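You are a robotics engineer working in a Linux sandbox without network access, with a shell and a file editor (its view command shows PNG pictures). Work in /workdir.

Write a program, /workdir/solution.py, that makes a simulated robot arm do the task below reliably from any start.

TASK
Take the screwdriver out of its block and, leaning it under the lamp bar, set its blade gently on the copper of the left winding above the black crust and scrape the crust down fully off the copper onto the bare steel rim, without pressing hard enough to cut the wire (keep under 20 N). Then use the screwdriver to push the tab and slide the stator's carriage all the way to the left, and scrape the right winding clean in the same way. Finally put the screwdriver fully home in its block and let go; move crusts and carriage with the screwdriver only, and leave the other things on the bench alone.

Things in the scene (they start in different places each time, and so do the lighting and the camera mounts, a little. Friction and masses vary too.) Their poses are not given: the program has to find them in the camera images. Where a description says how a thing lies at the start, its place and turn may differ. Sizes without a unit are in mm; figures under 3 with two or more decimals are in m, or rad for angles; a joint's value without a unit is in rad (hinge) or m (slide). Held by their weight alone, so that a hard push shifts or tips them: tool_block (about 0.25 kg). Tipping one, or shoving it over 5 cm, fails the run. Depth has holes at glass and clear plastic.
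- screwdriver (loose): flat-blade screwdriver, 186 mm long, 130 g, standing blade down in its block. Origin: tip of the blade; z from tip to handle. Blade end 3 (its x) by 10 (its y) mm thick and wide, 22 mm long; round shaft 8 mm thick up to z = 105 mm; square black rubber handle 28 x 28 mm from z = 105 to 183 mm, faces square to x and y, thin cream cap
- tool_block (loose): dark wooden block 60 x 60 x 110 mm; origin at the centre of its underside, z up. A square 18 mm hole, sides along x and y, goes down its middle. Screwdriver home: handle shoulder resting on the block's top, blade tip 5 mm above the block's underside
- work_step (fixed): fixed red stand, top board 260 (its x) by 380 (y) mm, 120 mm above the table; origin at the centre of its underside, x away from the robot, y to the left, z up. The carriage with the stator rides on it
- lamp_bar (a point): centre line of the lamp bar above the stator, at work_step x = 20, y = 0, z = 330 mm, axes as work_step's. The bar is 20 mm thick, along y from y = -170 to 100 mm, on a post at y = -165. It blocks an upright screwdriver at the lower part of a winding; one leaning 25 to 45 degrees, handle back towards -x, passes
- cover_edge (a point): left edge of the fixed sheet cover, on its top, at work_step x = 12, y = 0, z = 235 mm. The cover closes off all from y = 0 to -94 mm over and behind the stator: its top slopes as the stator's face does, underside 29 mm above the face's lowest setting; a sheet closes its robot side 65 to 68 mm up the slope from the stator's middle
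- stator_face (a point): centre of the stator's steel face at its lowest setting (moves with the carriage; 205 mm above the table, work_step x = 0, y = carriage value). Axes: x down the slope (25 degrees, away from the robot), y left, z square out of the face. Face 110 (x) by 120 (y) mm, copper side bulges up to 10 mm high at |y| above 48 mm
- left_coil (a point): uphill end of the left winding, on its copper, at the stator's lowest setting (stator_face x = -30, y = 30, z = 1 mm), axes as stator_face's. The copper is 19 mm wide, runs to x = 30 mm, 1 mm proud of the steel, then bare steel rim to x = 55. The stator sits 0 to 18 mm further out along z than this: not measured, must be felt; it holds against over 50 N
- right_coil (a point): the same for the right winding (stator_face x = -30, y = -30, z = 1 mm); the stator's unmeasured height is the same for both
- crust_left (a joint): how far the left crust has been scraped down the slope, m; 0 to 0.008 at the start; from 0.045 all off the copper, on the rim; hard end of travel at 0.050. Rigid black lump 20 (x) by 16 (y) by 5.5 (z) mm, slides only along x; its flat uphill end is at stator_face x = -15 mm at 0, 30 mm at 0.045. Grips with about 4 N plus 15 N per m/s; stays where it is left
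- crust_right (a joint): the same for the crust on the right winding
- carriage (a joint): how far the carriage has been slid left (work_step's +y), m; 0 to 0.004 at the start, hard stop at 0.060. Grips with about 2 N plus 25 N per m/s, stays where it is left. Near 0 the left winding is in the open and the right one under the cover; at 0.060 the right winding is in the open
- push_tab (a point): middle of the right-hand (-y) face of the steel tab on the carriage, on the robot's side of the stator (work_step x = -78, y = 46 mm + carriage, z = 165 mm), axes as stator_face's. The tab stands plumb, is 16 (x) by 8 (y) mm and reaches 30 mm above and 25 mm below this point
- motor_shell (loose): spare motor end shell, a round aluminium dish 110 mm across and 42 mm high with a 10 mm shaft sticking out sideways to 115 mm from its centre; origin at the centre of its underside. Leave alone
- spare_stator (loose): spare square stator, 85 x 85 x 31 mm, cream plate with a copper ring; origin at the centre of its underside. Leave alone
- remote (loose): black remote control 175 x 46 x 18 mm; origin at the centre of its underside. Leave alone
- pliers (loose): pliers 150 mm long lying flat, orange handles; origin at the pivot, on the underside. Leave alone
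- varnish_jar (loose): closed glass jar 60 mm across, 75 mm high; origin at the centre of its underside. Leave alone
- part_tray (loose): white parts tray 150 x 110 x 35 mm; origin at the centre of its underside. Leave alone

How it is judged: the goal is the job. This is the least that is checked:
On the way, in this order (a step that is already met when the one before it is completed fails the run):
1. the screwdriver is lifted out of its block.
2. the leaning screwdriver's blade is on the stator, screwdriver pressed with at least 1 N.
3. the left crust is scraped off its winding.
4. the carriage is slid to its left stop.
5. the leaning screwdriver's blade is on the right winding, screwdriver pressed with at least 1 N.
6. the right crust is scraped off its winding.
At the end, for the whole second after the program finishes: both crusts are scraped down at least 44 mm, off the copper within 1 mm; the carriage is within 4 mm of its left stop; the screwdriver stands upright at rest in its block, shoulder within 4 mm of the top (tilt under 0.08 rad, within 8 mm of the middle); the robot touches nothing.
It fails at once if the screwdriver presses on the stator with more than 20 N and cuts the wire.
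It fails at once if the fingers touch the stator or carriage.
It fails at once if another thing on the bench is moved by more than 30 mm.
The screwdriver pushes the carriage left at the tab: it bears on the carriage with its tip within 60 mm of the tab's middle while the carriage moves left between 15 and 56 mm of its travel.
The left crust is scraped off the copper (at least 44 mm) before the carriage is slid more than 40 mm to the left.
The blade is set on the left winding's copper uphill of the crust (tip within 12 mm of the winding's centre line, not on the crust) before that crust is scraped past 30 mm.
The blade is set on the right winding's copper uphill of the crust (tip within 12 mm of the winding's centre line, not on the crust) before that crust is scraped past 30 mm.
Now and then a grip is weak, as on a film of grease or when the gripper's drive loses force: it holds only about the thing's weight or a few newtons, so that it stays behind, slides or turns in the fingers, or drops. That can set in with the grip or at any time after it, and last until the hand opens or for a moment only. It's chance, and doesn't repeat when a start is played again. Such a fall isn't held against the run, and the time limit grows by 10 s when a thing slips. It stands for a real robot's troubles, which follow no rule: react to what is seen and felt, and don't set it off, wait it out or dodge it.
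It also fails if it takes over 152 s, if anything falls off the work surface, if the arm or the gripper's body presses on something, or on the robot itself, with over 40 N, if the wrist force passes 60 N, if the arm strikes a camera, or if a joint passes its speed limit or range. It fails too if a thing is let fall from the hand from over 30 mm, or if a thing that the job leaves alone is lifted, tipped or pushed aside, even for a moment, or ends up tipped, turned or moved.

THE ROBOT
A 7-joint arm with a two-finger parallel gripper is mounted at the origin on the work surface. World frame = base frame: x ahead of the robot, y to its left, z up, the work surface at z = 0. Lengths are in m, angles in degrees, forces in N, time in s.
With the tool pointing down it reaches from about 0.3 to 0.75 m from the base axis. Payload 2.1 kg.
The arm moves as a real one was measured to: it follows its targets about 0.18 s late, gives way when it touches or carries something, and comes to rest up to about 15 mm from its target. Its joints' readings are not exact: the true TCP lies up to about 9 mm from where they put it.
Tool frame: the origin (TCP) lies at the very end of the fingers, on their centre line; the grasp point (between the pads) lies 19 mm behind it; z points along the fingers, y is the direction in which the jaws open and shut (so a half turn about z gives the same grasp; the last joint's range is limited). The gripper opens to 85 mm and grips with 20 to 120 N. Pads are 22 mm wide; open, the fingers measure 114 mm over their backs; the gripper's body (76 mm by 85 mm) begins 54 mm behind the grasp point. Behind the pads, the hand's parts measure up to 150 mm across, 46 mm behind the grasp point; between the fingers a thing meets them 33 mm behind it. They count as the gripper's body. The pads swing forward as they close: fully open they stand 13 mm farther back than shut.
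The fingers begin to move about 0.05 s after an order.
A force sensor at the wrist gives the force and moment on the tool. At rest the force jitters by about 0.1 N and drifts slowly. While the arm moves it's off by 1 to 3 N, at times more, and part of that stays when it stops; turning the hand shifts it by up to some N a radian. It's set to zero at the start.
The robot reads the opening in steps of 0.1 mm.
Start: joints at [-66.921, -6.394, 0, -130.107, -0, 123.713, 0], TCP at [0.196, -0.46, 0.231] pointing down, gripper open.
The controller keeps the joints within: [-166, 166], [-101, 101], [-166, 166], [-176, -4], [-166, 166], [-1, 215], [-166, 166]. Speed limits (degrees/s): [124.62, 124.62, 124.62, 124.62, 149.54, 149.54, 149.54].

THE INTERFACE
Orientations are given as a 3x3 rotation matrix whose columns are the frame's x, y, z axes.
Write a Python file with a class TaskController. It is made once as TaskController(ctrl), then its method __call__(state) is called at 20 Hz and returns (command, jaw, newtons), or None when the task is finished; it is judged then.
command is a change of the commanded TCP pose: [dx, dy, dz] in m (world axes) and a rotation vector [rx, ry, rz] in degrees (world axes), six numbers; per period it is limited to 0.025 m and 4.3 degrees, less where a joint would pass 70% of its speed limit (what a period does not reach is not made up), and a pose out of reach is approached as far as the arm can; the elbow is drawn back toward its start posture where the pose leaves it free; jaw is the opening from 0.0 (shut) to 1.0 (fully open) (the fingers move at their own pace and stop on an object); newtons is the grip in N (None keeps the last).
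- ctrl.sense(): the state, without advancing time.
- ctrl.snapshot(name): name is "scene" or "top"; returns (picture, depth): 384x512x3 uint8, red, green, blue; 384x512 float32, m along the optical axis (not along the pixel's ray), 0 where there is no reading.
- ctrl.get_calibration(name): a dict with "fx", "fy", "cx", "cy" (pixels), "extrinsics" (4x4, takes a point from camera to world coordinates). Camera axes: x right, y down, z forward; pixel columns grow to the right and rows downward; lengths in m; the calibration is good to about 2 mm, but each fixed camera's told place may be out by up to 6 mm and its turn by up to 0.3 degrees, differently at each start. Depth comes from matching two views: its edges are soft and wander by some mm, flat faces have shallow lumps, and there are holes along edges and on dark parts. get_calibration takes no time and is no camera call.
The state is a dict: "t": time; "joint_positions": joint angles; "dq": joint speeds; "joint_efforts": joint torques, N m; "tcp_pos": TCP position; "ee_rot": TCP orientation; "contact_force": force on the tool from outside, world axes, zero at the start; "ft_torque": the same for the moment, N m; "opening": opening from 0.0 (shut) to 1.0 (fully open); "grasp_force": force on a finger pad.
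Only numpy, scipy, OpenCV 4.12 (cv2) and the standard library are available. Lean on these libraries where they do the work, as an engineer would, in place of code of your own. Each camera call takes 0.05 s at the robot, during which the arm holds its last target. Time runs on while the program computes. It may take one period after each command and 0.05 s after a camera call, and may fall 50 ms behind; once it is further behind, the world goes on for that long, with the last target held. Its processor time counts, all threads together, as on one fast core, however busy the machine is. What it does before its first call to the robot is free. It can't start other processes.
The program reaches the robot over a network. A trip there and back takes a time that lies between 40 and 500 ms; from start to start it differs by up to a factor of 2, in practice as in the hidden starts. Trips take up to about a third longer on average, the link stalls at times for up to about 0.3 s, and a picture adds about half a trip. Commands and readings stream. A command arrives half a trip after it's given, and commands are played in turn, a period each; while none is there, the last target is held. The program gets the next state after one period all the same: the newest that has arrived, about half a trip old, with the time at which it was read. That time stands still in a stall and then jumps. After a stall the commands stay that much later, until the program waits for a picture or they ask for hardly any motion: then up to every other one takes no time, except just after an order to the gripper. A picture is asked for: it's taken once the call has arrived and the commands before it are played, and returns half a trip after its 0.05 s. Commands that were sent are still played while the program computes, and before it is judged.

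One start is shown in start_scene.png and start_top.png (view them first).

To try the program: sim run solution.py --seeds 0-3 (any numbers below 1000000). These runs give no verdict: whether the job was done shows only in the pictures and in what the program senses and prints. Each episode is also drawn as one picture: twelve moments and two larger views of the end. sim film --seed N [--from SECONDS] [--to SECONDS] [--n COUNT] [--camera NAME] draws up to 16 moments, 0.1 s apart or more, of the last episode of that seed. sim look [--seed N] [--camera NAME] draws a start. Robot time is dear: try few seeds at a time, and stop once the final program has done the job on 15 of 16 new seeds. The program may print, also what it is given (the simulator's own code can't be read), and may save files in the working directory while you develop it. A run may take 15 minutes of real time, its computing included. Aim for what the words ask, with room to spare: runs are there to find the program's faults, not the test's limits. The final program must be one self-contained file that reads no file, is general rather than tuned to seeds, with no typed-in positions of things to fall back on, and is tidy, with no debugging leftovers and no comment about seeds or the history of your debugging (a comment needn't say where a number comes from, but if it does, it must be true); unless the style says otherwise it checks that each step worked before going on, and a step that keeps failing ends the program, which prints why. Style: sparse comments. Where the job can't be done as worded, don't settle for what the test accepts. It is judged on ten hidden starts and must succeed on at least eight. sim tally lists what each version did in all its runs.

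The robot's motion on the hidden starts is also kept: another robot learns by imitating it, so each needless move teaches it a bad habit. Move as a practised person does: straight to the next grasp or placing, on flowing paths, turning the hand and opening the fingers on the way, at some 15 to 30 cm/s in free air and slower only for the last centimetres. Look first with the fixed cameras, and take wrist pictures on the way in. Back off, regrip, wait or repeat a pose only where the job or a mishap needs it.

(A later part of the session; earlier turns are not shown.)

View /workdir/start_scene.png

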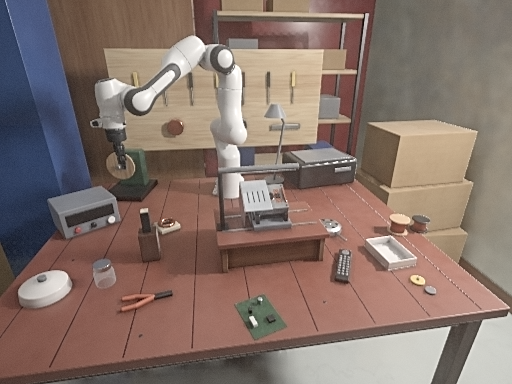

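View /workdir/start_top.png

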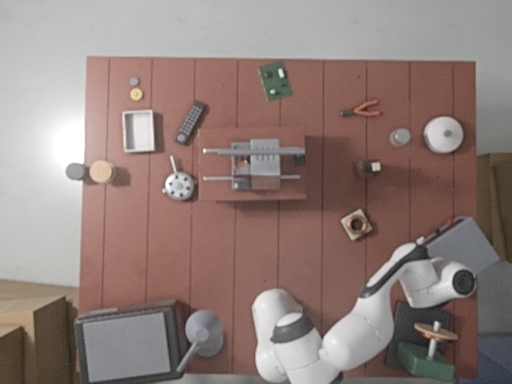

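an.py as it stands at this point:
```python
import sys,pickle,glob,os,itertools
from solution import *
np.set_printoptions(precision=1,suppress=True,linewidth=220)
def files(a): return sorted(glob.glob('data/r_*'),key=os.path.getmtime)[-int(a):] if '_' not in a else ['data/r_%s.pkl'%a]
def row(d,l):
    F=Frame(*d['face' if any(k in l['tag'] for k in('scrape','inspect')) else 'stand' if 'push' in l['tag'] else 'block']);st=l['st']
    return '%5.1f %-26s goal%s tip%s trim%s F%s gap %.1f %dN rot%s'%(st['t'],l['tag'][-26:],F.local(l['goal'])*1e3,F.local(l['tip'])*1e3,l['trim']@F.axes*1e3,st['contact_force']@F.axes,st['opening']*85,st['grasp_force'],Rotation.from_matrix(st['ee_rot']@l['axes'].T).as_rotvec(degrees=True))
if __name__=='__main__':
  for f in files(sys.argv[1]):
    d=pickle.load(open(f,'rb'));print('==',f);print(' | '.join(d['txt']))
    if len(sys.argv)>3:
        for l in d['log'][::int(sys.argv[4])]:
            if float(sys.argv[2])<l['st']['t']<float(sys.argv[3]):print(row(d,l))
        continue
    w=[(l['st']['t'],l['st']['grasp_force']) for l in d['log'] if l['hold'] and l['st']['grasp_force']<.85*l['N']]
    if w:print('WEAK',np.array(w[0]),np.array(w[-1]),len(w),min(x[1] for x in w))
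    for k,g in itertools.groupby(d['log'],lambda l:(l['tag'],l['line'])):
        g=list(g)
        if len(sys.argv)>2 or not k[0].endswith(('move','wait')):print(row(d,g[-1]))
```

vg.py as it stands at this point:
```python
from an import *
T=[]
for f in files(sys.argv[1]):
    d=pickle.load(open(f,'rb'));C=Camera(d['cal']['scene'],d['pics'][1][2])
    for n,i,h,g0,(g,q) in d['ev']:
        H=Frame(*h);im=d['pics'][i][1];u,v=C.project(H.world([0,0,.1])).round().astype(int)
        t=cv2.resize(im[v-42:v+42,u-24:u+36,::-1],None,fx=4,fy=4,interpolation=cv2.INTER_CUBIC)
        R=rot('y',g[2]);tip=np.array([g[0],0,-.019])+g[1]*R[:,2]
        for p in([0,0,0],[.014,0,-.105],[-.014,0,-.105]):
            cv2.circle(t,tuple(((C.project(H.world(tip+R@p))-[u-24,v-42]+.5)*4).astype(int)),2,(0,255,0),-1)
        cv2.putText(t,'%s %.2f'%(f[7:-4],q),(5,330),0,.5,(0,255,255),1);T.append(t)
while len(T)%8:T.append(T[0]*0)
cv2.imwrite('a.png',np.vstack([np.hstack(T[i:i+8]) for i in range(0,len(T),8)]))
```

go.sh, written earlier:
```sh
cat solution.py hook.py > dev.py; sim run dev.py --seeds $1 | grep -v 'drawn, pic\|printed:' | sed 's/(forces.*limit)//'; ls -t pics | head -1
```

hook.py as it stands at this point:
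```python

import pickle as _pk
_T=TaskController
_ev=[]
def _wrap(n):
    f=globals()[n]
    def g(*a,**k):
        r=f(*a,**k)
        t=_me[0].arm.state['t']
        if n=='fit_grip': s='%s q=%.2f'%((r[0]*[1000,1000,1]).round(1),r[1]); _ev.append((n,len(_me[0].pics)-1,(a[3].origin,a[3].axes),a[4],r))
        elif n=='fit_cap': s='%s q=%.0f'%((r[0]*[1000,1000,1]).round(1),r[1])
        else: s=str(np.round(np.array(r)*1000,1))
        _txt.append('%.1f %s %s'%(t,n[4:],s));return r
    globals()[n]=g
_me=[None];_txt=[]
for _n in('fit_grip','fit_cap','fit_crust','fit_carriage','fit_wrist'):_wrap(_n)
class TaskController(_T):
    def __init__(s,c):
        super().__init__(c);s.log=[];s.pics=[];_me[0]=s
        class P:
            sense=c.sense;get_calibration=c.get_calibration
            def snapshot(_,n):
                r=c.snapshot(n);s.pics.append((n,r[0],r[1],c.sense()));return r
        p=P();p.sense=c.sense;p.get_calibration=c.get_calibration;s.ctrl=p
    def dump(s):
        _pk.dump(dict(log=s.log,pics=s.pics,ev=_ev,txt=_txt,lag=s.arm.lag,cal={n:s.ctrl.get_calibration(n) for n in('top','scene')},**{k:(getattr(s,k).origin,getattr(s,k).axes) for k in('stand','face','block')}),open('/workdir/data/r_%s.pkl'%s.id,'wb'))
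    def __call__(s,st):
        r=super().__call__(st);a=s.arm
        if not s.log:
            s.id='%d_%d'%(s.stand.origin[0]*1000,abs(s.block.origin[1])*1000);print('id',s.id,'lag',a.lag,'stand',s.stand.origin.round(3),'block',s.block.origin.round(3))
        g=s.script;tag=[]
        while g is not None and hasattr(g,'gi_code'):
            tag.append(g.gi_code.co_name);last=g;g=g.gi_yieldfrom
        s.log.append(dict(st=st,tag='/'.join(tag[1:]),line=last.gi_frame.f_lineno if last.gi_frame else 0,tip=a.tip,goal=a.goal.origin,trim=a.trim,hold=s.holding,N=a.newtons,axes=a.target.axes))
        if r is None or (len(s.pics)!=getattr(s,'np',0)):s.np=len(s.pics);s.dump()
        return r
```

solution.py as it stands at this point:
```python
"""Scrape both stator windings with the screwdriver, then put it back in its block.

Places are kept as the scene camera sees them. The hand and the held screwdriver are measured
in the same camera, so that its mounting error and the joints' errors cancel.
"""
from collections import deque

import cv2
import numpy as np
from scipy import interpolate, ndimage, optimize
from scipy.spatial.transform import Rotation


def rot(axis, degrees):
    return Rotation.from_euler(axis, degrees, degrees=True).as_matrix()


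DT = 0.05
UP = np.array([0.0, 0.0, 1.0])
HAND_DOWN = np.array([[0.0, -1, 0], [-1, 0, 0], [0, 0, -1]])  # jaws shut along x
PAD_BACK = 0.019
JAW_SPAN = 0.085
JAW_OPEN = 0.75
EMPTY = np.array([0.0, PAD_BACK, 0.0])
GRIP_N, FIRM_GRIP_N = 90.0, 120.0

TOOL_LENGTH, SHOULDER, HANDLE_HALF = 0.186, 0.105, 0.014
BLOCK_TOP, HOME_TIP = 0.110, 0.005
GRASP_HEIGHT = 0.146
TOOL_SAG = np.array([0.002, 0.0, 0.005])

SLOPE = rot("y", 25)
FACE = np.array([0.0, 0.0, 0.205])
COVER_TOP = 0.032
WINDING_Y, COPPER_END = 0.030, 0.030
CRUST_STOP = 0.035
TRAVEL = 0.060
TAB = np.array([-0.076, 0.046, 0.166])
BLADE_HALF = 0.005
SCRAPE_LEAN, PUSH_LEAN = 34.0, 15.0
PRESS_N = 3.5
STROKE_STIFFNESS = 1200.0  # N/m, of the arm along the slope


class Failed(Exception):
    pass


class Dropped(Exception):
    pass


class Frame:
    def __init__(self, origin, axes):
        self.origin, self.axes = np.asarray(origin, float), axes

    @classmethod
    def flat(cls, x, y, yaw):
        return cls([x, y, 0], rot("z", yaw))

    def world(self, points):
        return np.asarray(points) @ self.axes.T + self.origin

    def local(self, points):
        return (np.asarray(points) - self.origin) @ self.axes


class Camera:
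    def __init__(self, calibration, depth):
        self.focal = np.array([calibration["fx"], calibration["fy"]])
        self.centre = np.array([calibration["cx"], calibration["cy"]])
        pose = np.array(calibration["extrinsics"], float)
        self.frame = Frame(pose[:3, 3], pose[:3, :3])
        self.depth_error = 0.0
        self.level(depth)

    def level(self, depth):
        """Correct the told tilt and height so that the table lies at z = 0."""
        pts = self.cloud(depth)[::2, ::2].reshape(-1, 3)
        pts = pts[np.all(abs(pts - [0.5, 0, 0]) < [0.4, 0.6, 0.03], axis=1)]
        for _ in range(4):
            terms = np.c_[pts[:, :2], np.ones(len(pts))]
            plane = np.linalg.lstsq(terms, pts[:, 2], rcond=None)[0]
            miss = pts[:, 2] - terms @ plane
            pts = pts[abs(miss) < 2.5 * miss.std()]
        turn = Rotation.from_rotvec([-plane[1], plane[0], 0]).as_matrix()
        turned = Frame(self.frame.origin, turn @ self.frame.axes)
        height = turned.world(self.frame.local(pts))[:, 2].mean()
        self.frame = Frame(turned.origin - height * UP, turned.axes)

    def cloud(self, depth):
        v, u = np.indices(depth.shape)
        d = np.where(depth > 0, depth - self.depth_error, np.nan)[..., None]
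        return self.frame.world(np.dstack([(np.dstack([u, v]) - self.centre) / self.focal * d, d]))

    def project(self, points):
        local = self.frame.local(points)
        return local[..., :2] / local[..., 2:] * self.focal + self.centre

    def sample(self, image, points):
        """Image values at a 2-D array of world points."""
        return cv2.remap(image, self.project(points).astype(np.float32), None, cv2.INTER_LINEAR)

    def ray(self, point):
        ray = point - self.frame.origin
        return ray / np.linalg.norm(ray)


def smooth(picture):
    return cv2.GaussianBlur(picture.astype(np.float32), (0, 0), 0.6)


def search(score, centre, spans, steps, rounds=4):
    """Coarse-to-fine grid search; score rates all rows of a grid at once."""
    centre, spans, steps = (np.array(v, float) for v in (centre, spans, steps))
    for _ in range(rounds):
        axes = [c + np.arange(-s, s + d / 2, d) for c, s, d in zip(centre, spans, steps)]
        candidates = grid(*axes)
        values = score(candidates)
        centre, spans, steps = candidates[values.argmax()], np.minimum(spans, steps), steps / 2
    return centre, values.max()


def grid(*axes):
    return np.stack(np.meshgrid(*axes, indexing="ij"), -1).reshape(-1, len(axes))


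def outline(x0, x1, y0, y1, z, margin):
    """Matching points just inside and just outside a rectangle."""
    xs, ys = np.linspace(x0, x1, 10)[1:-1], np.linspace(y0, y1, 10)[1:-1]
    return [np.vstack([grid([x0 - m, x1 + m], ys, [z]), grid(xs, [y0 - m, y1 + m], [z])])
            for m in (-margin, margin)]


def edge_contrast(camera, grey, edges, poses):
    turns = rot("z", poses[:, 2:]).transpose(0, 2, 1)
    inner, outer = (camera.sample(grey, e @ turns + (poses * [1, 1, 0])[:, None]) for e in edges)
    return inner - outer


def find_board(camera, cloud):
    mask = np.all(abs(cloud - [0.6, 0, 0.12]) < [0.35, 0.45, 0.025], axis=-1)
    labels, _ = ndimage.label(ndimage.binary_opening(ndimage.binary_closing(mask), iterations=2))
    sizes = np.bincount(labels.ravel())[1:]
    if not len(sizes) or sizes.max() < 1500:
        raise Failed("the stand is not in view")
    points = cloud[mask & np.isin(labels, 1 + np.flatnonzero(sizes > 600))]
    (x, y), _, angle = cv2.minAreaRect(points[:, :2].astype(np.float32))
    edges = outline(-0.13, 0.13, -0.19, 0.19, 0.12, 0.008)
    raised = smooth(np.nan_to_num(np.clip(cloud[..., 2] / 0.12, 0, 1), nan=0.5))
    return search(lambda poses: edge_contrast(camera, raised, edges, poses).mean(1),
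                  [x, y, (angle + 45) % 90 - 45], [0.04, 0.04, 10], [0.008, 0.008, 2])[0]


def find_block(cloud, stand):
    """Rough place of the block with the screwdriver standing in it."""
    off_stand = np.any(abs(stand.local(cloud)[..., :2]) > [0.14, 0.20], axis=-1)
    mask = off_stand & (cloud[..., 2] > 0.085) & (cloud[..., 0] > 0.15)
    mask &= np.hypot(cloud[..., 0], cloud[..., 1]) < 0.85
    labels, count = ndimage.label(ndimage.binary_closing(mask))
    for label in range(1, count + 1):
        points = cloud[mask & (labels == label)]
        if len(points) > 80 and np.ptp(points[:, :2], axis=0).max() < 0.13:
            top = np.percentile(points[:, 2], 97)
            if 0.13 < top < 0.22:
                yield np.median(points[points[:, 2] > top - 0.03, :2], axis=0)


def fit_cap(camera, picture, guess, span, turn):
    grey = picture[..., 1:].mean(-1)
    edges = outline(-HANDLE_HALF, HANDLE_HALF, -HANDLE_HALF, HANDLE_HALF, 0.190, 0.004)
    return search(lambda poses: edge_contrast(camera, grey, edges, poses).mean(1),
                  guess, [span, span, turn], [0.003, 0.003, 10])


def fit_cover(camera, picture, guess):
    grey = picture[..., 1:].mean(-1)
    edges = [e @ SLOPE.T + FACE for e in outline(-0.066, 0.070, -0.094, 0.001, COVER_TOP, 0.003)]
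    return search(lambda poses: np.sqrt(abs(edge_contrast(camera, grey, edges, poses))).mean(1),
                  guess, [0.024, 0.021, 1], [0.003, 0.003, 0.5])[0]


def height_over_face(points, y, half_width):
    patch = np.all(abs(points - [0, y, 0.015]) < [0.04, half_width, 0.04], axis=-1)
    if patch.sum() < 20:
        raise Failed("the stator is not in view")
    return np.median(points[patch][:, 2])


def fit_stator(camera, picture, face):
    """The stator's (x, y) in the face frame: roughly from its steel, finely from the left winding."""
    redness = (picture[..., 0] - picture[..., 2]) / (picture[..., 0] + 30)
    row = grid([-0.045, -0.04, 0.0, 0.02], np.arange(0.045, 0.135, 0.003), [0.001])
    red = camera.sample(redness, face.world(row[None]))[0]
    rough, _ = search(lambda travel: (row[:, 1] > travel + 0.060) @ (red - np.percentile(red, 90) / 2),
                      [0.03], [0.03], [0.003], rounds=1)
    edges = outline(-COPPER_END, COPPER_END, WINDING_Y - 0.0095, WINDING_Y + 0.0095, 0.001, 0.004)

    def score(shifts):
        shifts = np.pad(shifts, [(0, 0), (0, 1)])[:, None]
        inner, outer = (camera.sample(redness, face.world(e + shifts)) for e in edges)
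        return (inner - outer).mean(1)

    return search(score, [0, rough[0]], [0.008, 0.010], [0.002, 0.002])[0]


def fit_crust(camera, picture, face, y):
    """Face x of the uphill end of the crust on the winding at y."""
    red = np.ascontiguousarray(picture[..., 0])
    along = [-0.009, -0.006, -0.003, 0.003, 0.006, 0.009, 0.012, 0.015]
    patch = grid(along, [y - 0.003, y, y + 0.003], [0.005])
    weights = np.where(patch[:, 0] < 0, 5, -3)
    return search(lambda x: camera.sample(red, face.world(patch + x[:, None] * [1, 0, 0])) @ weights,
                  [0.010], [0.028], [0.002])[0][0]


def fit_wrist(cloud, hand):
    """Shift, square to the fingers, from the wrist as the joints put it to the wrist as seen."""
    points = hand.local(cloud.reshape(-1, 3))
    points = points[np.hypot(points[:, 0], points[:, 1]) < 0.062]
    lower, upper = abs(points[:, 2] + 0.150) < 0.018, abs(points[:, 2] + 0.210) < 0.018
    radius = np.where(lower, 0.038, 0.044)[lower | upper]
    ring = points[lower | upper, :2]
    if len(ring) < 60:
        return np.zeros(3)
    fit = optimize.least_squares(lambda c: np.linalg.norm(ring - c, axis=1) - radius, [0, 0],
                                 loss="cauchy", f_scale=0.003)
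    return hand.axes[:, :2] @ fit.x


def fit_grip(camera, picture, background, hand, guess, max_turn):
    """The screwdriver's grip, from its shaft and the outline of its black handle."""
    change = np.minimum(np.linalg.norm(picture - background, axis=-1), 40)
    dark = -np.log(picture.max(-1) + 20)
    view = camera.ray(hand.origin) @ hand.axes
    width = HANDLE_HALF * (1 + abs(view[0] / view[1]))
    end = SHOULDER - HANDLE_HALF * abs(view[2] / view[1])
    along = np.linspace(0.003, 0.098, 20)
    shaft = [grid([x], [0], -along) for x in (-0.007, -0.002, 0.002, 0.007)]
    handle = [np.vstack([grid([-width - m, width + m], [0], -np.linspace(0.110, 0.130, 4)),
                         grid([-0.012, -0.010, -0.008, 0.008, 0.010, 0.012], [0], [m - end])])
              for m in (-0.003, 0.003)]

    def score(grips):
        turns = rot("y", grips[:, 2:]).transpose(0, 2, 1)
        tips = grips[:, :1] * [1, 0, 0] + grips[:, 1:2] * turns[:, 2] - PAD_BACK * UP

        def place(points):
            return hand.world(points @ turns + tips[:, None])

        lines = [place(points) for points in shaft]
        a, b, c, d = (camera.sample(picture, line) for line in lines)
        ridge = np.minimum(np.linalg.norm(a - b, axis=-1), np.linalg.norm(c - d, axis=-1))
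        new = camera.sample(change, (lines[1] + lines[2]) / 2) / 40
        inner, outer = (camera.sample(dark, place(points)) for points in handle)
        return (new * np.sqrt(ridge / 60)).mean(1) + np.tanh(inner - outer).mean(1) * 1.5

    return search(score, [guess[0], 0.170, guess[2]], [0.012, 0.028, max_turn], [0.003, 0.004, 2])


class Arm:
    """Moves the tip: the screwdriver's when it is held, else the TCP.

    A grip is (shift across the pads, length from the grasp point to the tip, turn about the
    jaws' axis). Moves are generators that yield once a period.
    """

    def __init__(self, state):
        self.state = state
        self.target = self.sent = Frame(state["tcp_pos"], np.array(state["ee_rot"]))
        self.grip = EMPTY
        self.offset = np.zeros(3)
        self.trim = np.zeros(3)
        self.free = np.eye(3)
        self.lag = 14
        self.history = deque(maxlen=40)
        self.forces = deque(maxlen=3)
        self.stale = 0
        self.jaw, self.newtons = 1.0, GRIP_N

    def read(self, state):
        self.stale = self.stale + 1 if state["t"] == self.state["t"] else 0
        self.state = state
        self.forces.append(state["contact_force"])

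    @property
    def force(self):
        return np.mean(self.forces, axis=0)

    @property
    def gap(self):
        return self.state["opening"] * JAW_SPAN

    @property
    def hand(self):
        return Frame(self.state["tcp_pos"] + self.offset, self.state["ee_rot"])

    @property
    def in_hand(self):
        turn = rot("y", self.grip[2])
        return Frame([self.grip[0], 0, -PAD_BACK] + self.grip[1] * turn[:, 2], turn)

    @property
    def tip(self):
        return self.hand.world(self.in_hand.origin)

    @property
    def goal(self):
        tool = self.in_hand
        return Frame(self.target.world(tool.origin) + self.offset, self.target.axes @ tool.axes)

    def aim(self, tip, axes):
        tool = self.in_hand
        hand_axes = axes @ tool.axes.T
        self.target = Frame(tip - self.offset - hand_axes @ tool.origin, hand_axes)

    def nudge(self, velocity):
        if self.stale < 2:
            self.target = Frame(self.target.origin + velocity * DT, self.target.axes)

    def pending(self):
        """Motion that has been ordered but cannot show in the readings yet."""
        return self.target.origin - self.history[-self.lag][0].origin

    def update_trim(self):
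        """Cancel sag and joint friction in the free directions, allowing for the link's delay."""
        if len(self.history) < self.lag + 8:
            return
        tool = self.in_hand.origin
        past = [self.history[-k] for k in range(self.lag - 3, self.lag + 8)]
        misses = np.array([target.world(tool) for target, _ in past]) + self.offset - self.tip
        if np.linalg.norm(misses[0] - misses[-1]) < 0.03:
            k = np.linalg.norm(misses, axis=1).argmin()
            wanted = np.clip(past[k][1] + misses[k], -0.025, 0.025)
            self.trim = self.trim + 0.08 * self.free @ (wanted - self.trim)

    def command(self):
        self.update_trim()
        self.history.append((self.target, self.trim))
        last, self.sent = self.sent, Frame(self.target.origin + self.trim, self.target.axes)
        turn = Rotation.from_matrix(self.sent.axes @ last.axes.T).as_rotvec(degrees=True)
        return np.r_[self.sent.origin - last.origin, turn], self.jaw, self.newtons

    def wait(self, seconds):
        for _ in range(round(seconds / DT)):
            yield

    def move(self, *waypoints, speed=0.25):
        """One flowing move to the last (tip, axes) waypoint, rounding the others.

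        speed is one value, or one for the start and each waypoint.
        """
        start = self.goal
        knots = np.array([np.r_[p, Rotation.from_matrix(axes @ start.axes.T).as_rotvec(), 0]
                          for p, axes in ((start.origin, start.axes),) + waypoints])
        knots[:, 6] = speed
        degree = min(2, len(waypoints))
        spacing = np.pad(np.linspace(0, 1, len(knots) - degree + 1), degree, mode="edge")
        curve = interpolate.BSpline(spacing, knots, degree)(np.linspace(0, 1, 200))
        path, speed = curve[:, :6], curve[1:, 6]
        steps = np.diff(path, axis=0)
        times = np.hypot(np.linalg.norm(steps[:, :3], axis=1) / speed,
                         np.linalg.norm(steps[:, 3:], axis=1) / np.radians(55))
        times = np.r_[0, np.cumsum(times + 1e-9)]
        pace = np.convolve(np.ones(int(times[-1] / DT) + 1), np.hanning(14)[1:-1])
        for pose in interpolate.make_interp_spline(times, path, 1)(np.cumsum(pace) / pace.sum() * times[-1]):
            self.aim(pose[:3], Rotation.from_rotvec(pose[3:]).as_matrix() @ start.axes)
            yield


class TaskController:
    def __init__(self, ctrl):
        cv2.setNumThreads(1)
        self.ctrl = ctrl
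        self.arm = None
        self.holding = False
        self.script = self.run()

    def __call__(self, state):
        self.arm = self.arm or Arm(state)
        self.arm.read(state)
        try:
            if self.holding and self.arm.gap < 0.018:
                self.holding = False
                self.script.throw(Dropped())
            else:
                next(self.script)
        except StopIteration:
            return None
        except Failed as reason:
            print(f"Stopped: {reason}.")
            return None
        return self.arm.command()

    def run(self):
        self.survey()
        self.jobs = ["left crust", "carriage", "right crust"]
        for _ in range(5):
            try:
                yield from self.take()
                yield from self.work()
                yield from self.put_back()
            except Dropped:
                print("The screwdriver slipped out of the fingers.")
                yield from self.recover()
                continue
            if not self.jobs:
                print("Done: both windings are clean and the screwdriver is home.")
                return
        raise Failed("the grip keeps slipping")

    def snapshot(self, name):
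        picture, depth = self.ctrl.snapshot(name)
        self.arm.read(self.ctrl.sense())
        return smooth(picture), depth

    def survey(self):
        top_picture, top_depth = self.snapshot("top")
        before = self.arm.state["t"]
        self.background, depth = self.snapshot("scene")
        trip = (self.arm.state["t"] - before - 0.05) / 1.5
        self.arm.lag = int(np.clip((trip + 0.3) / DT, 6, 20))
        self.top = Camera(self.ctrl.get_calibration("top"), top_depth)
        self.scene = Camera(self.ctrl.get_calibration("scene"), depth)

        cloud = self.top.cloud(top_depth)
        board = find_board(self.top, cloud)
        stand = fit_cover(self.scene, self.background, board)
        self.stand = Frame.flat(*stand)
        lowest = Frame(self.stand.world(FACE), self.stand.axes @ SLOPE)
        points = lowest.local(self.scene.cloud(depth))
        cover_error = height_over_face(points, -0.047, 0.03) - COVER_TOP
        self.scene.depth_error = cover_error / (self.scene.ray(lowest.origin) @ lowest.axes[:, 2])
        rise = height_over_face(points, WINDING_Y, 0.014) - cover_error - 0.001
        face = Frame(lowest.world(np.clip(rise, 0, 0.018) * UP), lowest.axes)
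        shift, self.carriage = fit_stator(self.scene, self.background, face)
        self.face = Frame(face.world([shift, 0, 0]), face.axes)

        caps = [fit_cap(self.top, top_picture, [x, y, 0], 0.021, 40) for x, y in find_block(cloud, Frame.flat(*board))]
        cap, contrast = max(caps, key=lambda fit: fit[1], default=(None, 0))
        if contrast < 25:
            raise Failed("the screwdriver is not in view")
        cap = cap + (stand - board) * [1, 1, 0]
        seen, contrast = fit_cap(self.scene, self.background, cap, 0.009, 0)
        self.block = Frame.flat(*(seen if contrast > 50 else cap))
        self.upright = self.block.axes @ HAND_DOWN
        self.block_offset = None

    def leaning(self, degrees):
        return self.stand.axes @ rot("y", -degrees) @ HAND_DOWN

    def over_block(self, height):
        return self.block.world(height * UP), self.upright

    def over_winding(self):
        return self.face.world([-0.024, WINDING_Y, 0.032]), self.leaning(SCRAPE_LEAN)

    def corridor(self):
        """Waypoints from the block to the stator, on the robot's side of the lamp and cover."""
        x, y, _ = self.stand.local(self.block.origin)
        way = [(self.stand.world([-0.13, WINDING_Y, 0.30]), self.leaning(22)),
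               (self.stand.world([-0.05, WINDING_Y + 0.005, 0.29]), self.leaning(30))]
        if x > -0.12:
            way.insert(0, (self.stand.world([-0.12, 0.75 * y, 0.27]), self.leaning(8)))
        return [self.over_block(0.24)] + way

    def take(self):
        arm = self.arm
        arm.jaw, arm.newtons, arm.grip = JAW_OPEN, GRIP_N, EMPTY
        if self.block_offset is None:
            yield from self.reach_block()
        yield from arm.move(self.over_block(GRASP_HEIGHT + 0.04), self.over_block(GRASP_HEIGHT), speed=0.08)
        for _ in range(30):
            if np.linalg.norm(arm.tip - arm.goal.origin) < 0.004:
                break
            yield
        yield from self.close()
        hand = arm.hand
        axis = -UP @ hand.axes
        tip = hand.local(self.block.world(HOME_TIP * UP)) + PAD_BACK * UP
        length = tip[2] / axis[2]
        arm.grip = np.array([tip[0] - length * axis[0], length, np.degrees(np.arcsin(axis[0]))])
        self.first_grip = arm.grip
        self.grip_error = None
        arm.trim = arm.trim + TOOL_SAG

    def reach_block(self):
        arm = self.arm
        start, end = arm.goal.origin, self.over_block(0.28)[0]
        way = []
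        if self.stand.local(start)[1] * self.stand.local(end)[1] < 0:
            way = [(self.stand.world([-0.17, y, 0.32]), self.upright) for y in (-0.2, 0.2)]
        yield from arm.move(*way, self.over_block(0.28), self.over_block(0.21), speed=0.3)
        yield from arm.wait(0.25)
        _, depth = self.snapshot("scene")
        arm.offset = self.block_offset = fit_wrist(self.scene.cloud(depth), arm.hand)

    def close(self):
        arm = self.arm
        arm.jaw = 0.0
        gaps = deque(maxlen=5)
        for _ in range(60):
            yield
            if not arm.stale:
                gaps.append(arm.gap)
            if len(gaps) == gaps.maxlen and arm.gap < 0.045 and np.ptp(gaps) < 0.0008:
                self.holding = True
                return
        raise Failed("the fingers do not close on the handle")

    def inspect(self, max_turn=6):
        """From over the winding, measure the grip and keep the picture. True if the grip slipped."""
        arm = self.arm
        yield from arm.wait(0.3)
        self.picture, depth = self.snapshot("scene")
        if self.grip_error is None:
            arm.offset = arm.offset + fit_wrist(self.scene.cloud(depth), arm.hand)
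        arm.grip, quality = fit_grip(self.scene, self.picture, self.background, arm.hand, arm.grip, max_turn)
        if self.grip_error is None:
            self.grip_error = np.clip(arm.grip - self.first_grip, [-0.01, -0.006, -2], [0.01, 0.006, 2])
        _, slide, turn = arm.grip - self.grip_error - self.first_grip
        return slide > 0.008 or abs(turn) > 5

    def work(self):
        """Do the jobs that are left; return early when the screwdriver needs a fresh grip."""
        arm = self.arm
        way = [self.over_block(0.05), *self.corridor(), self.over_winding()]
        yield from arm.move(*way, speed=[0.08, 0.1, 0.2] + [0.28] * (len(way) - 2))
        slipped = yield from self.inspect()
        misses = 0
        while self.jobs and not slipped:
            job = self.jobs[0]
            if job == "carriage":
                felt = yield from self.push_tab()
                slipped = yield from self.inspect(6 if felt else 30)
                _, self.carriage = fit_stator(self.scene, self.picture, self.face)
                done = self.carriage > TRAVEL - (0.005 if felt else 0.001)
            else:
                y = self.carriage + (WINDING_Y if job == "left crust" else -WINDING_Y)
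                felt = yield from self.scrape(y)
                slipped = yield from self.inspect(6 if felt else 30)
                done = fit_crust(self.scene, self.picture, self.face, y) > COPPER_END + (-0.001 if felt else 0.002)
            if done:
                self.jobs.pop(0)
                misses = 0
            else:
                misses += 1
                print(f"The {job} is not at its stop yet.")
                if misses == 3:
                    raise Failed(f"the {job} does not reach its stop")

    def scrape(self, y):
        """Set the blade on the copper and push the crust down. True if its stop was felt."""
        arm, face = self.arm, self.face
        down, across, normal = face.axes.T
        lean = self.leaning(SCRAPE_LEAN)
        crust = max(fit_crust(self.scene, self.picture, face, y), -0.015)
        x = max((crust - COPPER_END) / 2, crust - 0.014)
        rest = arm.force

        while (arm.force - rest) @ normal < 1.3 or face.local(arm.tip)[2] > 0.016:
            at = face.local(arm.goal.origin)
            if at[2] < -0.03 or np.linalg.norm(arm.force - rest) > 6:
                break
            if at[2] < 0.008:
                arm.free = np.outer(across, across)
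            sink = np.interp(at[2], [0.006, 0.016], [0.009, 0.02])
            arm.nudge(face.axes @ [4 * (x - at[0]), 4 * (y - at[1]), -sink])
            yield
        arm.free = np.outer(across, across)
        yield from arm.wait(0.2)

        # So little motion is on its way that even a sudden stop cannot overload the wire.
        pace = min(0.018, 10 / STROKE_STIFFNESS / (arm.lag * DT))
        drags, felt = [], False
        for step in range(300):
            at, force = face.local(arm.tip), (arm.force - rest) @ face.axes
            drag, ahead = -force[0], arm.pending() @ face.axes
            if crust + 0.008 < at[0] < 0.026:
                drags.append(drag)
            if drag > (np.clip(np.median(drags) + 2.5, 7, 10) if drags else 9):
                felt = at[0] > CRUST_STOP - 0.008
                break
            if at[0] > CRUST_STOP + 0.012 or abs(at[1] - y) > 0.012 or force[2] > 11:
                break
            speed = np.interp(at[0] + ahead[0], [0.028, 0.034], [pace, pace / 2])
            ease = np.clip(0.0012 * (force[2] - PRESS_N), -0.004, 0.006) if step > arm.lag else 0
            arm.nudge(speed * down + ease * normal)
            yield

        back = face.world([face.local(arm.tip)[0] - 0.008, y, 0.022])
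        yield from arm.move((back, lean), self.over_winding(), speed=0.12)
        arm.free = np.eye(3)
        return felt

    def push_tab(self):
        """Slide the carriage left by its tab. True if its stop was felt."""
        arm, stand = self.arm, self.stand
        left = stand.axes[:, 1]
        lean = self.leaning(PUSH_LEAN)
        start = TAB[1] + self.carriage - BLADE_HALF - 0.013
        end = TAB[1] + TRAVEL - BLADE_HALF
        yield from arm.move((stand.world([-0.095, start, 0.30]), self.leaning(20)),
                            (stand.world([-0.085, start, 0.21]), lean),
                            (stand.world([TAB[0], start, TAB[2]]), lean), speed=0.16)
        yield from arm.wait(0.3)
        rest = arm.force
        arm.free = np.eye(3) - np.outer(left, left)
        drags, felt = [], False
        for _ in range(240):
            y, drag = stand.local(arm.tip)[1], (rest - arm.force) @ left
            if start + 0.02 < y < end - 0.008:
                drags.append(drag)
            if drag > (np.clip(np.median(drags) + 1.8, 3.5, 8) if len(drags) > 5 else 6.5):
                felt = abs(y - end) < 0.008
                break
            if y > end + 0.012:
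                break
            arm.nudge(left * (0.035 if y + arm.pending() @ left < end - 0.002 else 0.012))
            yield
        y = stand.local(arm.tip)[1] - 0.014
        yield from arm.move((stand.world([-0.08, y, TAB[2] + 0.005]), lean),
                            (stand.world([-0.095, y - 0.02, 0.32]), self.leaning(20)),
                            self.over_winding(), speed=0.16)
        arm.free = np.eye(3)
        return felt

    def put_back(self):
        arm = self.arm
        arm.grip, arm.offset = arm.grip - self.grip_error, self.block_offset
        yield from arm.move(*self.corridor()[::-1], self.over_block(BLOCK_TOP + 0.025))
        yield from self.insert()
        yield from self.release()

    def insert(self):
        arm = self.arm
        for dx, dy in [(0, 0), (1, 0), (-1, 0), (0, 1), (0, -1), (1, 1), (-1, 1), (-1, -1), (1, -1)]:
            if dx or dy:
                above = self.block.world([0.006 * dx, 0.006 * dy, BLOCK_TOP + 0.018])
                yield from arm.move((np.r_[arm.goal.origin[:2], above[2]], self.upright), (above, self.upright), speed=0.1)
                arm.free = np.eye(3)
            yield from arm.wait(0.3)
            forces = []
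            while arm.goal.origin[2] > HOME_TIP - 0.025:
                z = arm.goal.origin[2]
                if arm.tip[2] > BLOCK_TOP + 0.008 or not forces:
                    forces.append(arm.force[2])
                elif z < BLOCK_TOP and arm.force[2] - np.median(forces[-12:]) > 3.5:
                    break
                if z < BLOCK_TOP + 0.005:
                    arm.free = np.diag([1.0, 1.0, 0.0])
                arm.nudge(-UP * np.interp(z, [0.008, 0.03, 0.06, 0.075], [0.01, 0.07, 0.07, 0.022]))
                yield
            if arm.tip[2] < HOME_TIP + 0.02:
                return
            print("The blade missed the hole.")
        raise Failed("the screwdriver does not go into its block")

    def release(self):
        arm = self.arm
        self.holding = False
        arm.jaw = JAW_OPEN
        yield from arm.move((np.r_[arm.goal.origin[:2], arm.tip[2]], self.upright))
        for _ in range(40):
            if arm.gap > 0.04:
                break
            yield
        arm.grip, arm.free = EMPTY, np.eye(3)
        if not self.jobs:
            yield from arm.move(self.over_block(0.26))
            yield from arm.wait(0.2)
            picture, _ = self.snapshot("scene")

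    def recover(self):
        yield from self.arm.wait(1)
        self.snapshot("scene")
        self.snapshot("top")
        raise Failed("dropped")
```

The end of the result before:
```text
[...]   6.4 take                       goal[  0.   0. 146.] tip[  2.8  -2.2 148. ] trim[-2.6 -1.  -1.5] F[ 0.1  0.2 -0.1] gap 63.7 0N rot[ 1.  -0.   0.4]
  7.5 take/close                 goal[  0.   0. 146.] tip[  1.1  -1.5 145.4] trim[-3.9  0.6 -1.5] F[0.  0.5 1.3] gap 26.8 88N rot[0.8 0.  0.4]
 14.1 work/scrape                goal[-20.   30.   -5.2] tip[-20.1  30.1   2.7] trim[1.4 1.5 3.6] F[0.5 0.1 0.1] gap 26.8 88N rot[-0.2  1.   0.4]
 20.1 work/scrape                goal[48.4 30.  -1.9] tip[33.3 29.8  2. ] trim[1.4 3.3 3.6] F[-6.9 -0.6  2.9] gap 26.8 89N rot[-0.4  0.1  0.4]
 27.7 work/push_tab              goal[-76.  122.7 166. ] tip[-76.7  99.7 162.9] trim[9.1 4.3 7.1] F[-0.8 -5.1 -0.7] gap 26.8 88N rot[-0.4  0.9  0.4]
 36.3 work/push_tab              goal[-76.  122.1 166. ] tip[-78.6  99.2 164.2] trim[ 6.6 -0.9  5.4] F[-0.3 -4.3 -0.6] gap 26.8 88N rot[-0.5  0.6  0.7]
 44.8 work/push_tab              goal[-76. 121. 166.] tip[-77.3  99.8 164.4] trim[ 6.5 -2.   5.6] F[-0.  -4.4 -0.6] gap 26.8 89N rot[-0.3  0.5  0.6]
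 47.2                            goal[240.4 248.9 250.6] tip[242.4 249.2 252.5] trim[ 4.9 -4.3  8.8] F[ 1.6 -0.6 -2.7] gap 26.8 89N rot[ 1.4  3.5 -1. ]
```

```bash
cd /workdir; sed -i 's/fit_carriage/fit_stator/' hook.py; sed -i 's/(0.005 if felt else 0.001)/(0.007 if felt else 0.001)/; s/(-0.001 if felt else 0.002)/(-0.002 if felt else 0.002)/' solution.py; sh go.sh 2-5 && python3 an.py 4 && python3 vg.py 4
```

View /workdir/a.png

```text
seed 2: ran (59.58 s, 0.28 s of it while the program computed)
  peaks : {'wrist_N': 11.71, 'joint_speed': 0.4}
    id 638_247 lag 14 stand [ 0.639 -0.014  0.   ] block [ 0.433 -0.247  0.   ]
    Done: both windings are clean and the screwdriver is home.
seed 3: ran (81.68 s, 0.41 s of it while the program computed)
  peaks : {'wrist_N': 11.11, 'joint_speed': 0.4}
    id 588_284 lag 18 stand [0.589 0.059 0.   ] block [ 0.402 -0.284  0.   ]
    The right crust is not at its stop yet.
    Done: both windings are clean and the screwdriver is home.
seed 4: ran (74.18 s, 0.42 s of it while the program computed)
  peaks : {'wrist_N': 11.09, 'joint_speed': 0.41}
    id 528_303 lag 12 stand [ 0.529 -0.008  0.   ] block [ 0.403 -0.303  0.   ]
    Done: both windings are clean and the screwdriver is home.
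seed 5: ran (85.38 s, 0.36 s of it while the program computed)
  peaks : {'wrist_N': 12.79, 'joint_speed': 0.37}
    id 667_390 lag 16 stand [ 0.668 -0.043  0.   ] block [0.353 0.39  0.   ]
    The right crust is not at its stop yet.
    The blade missed the hole.
    Done: both windings are clean and the screwdriver is home.
4 run
film_19_5.png
== data/r_638_247.pkl
1.1 stator [ 0.5 -0.5] | 1.1 cap [ 430.4 -248.7  -21.2] q=90 | 1.1 cap [ 433.4 -247.2  -21.2] q=76 | 4.2 wrist [ 4.1  0.6 -0. ] | 12.4 wrist [-3.1  1.4 -2.1] | 12.4 grip [  7.9 163.   -0.8] q=1.46 | 12.4 crust -14.5 | 25.0 grip [  9.  161.   -1.6] q=1.29 | 25.0 crust 31.5 | 34.3 grip [  6.  162.    0.2] q=1.30 | 34.3 stator [ 1.5 56.2] | 34.3 crust -9.0 | 46.7 grip [  5.2 160.    0.7] q=1.33 | 46.7 crust 31.5
  6.1 take                       goal[  0.   0. 146.] tip[  1.    1.2 151.3] trim[ 0.6 -1.5 -0.1] F[-0.2 -0.1 -0.5] gap 63.7 0N rot[ 1.  -0.   0.6]
  7.2 take/close                 goal[  0.   0. 146.] tip[  2.    0.7 149. ] trim[-0.9 -2.5 -2.4] F[-0.4  0.1  1.7] gap 26.6 88N rot[ 0.9 -0.1  0.5]
 15.6 work/scrape                goal[-22.3  29.5 -10.7] tip[-21.9  29.8   0.7] trim[0.8 1.6 3.8] F[-0.1 -0.1  0.6] gap 26.6 88N rot[-0.3  0.8  0.4]
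 22.5 work/scrape                goal[49.4 29.5 -7.2] tip[33.1 29.4 -0. ] trim[0.8 1.6 3.8] F[-6.9 -0.3  3.3] gap 26.6 89N rot[-0.3 -0.2  0.5]
 30.9 work/push_tab              goal[-76.  126.5 166. ] tip[-77.2 104.2 163.6] trim[8.  2.2 8.2] F[-0.4 -5.1 -1.9] gap 26.6 88N rot[-0.5  0.9  0.3]
 37.6 work/scrape                goal[-19.5  26.3 -11.3] tip[-14.5  26.7   1.5] trim[-0.8 -3.  11.4] F[ 0.4 -0.3 -0.3] gap 26.6 88N rot[0.1 1.6 0.7]
 44.4 work/scrape                goal[51.  26.3 -9.4] tip[32.5 25.5  0.6] trim[-0.8  1.9 11.4] F[-6.7 -0.7  2.4] gap 26.6 89N rot[-0.2  0.4  0.5]
 55.3 put_back/insert            goal[ 0.   0.  -5.9] tip[0.5 0.4 8.4] trim[3.5 4.  5.1] F[-1.7  0.2  1.4] gap 26.6 88N rot[-0.7  1.3 -0.8]
 56.0 put_back/release           goal[-0.   0.   8.4] tip[2.  0.4 6.8] trim[2.7 3.8 5.1] F[-0.5 -0.7 -0. ] gap 38.7 0N rot[-0.8  1.  -0.8]
 57.3                            goal[  0.   0. 260.] tip[  0.9   6.1 262.4] trim[-0.1  1.9  4.9] F[ 1.2 -0.2 -1.5] gap 63.7 0N rot[ 1.4 -0.5 -0.6]
== data/r_528_303.pkl
0.9 stator [-1.8  0.5] | 0.9 cap [ 400.1 -302.   -13.8] q=87 | 0.9 cap [ 402.7 -303.1  -13.8] q=84 | 3.6 wrist [-0.9 -0.4  0. ] | 11.7 wrist [-1.7 -0.3 -1. ] | 11.7 grip [  7.3 160.5  -1.3] q=1.27 | 11.7 crust -10.5 | 22.5 grip [  9.6 170.   -2.3] q=1.12 | 22.5 crust 34.0 | 42.1 wrist [-1.9 -2.2 -0.8] | 42.1 grip [  1.8 171.   -3.8] q=0.90 | 50.7 grip [  1.1 158.5  -3.8] q=1.11 | 50.7 stator [ 2.  57.5] | 50.7 crust -8.8 | 62.1 grip [  2.6 155.5  -4. ] q=0.97 | 62.1 crust 35.2
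  5.5 take                       goal[  0.   0. 146.] tip[  0.9   2.2 150.2] trim[-0.2 -1.  -0.6] F[ 0.1  0.2 -0.5] gap 63.7 0N rot[ 1.  -0.1  0.6]
  6.5 take/close                 goal[  0.   0. 146.] tip[  1.5   0.9 148.5] trim[-1.4 -2.4 -2.5] F[-1.   0.5  2. ] gap 26.8 88N rot[ 0.9 -0.2  0.5]
 15.0 work/scrape                goal[-20.3  30.5  -9.9] tip[-18.4  31.    1.8] trim[2.4 3.  2.7] F[0.1 0.  0.8] gap 26.8 88N rot[-0.5  0.5  0.3]
 20.3 work/scrape                goal[44.3 30.5 -7.2] tip[33.6 32.9  0.9] trim[ 2.4 -0.7  2.7] F[-7.1 -0.4  3.6] gap 26.8 89N rot[-0.2 -0.6  0.8]
 32.6 put_back/insert            goal[  0.    0.  -19.4] tip[ 0.6  0.1 -4. ] trim[4.1 3.4 4. ] F[-1.5  0.6  2.7] gap 26.8 88N rot[-0.7  1.2 -0.8]
 35.8 take                       goal[  0.   0. 146.] tip[ -0.8   0.7 152.3] trim[ 0.8  1.1 -2.5] F[0.2 0.2 0.1] gap 63.7 0N rot[-0.8  1.1 -0.8]
 36.9 take/close                 goal[  0.   0. 146.] tip[  1.2  -0.  146.8] trim[ 0.6  0.9 -4.7] F[-0.7  0.7  3. ] gap 26.8 87N rot[-0.8  0.9 -0.8]
 47.7 work/push_tab              goal[-76.  122.8 166. ] tip[-74.5 100.8 163.5] trim[7.  2.3 8.2] F[ 0.2 -4.7 -2.1] gap 26.8 87N rot[-0.8  0.8  0.2]
 54.3 work/scrape                goal[-19.4  27.5 -10.4] tip[-16.3  27.7   1.1] trim[-0.6 -3.6 11.3] F[ 0.7 -0.1 -0.3] gap 26.8 88N rot[0.3 1.7 0.3]
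 59.9 work/scrape                goal[ 48.3  27.5 -10.1] tip[33.2 26.8  0.3] trim[-0.6  1.2 11.3] F[-7.1 -0.8  2.3] gap 26.8 88N rot[0.  0.2 0.6]
 70.0 put_back/insert            goal[0.  0.  3.1] tip[ 0.4  0.3 16.8] trim[3.7 3.2 5.3] F[-1.3  0.4  2.2] gap 26.8 88N rot[-0.7  1.2 -0.8]
 72.0                            goal[  0.   0. 260.] tip[ -0.2   0.1 262.2] trim[0.4 1.8 4.9] F[ 0.6 -1.1 -0.5] gap 63.7 0N rot[-2.   0.7 -1.1]
== data/r_588_284.pkl
1.6 stator [0.8 0. ] | 1.6 cap [ 400.  -288.7  -15. ] q=88 | 1.6 cap [ 401.8 -284.2  -15. ] q=90 | 4.6 wrist [ 4.3  4.1 -0. ] | 13.6 wrist [-3.3 -5.5 -2.4] | 13.6 grip [  1.6 159.   -0.8] q=1.70 | 13.6 crust -10.0 | 27.1 grip [ -0.6 157.   -0.3] q=1.60 | 27.1 crust 32.2 | 36.5 grip [ -0.3 158.   -0.6] q=1.55 | 36.5 stator [ 3. 57.] | 36.5 crust -13.5 | 52.8 grip [  0.9 157.   -0.8] q=1.60 | 52.8 crust -13.0 | 52.8 crust -13.0 | 67.4 grip [  0.5 157.5  -0.6] q=1.65 | 67.4 crust 32.0
  6.7 take                       goal[  0.   0. 146.] tip[  0.8   2.3 149.6] trim[ 0.  -0.8 -0.5] F[ 0.1  0.4 -0.5] gap 63.7 0N rot[ 1.  -0.1  0.6]
  7.9 take/close                 goal[  0.   0. 146.] tip[  1.4   1.2 148.6] trim[-1.2 -2.3 -2.4] F[-1.   0.4  3.3] gap 26.8 87N rot[ 0.9 -0.2  0.5]
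 16.7 work/scrape                goal[-20.   30.   -7.8] tip[-19.2  29.6   2.2] trim[1.5 1.3 2.5] F[ 0.3 -0.3  0.1] gap 26.8 88N rot[-0.4  0.8  0.5]
 24.7 work/scrape                goal[45.9 30.  -1.9] tip[31.9 29.8  1.4] trim[1.5 1.6 2.5] F[-6.9 -0.1  2.6] gap 26.8 89N rot[-0.3 -0.1  0.5]
 33.1 work/push_tab              goal[-76.  130.6 166. ] tip[-77.2 104.9 163.6] trim[7.9 1.3 7.5] F[-0.7 -4.8 -1.1] gap 26.8 88N rot[-0.7  0.8  0.3]
 39.5 work/scrape                goal[-21.8  27.   -8.1] tip[-14.8  26.9   8.2] trim[ 0.4 -1.3 11.6] F[0.5 0.1 0.3] gap 26.8 88N rot[ 0.2  1.2 -0.9]
 50.2 work/scrape                goal[ 55.2  27.  -12.8] tip[46.9 27.6  1.7] trim[ 0.4 -0.6 11.6] F[ 0.1 -0.1  2.4] gap 26.8 89N rot[ 0.6 -0.4 -0.8]
 56.3 work/scrape                goal[-21.5  27.  -11.7] tip[-19.4  27.    3.1] trim[-4.8  6.4  7.4] F[-0.2 -0.4  0.7] gap 26.8 89N rot[-0.9  1.  -0.3]
 64.9 work/scrape                goal[51.1 27.  -7.2] tip[30.3 28.7  2.4] trim[-4.8 -5.8  7.4] F[-7.   0.9  3.3] gap 26.8 89N rot[ 0.7 -0.3 -0.5]
 76.9 put_back/insert            goal[ -0.    0.  -12.4] tip[0.4 0.2 6.9] trim[4.1 3.2 6. ] F[-0.9  0.7  1.5] gap 26.8 89N rot[-0.6  1.3 -0.8]
 77.8 put_back/release           goal[-0.   0.   6.9] tip[ 2.3 -0.   4.5] trim[2.8 3.1 6. ] F[-0.3  0.3  1.2] gap 38.7 0N rot[-0.7  1.  -0.8]
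 79.1                            goal[  0.   0. 260.] tip[  0.5   4.5 262.7] trim[-1.2  1.9  4.8] F[-0.3  0.2 -1.2] gap 63.7 0N rot[ 0.3  0.3 -1. ]
== data/r_667_390.pkl
1.5 stator [1. 0.] | 1.5 cap [346.3 391.  -21.2] q=100 | 1.5 cap [353.  390.3 -21.2] q=102 | 7.0 wrist [-0.7 -3.6 -0. ] | 16.0 wrist [-0.3  4.9 -0.6] | 16.0 grip [  2.4 159.5  -2.5] q=1.74 | 16.0 crust -11.0 | 29.6 grip [  2.1 158.5  -1. ] q=1.42 | 29.6 crust 31.7 | 38.7 grip [  2.8 158.5  -2.5] q=1.64 | 38.7 stator [ 1.  57.2] | 38.7 crust -16.5 | 53.4 grip [  1.7 158.5   0.3] q=1.40 | 53.4 crust -16.5 | 53.4 crust -16.5 | 67.8 grip [  1.7 158.   -0.5] q=1.38 | 67.8 crust 31.5
  8.9 take                       goal[ -0.  -0. 146.] tip[  0.1  -0.1 150.5] trim[ 0.4 -0.2 -0.2] F[0.5 0.3 0. ] gap 63.7 0N rot[0.3 1.2 0.4]
 10.1 take/close                 goal[ -0.  -0. 146.] tip[  1.6   0.4 145.5] trim[-0.7 -0.4 -0.1] F[-0.4 -0.9  3.4] gap 26.8 88N rot[-0.3  0.5  0.6]
 19.4 work/scrape                goal[-20.5  30.  -12.3] tip[-20.   30.7   3.8] trim[-0.9  2.   3. ] F[ 0.2 -0.3  1.4] gap 26.8 88N rot[-0.2  0.1 -0.9]
 27.0 work/scrape                goal[49.6 30.  -7.4] tip[32.2 30.3  3.2] trim[-0.9 -0.7  3. ] F[-7.2  0.4  4. ] gap 26.8 89N rot[-0.  -0.8 -0.7]
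 35.2 work/push_tab              goal[-76.  126.9 166. ] tip[-76.8  99.7 164. ] trim[8.2 0.2 6. ] F[-0.8 -5.2 -1.2] gap 26.8 88N rot[-0.5  0.6  0.4]
 41.1 work/scrape                goal[-22.5  27.3  -1.6] tip[-17.3  28.9  10.3] trim[ 0.5 -2.7 10.2] F[-1.3 -0.1 -0.3] gap 26.8 88N rot[ 0.8  1.3 -1. ]
 50.8 work/scrape                goal[57.5 27.3 -7. ] tip[47.  28.8  3.9] trim[ 0.5 -5.4 10.2] F[-0.1 -0.   1.8] gap 26.8 88N rot[ 1.1 -0.2 -0.8]
 57.1 work/scrape                goal[-22.5  27.2 -11.5] tip[-21.3  30.4   4.5] trim[-5.5 -3.5  7.9] F[0.2 0.  0.4] gap 26.8 88N rot[0.4 1.  0.8]
 65.2 work/scrape                goal[55.3 27.2 -6.6] tip[31.3 27.1  3.9] trim[-5.5 -4.1  7.9] F[-7.2  0.1  3.2] gap 26.8 89N rot[ 0.  -0.   0.7]
 73.6 put_back/insert            goal[-0.  -0.  82.2] tip[ -3.2   0.4 110.8] trim[-0.4  2.1  5.8] F[-0.3 -1.   2.2] gap 26.8 89N rot[0.1 1.  0.5]
 80.6 put_back/insert            goal[ 6.  -0.  -8.6] tip[6.4 0.3 7.1] trim[4.7 1.5 5.2] F[-0.8 -0.9  2.5] gap 26.8 88N rot[0.  1.2 0.4]
 81.5 put_back/release           goal[ 6.  -0.   7.1] tip[8.4 1.5 5. ] trim[3.6 1.1 5.2] F[0.1 0.1 0.9] gap 39.9 0N rot[0.  0.8 0.5]
 82.8                            goal[  0.   0. 260.] tip[  2.2  -1.6 262.1] trim[-0.4 -1.2  5.2] F[-1.5 -0.1 -0.6] gap 63.7 0N rot[ 1.1 -0.3  0.8]
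```

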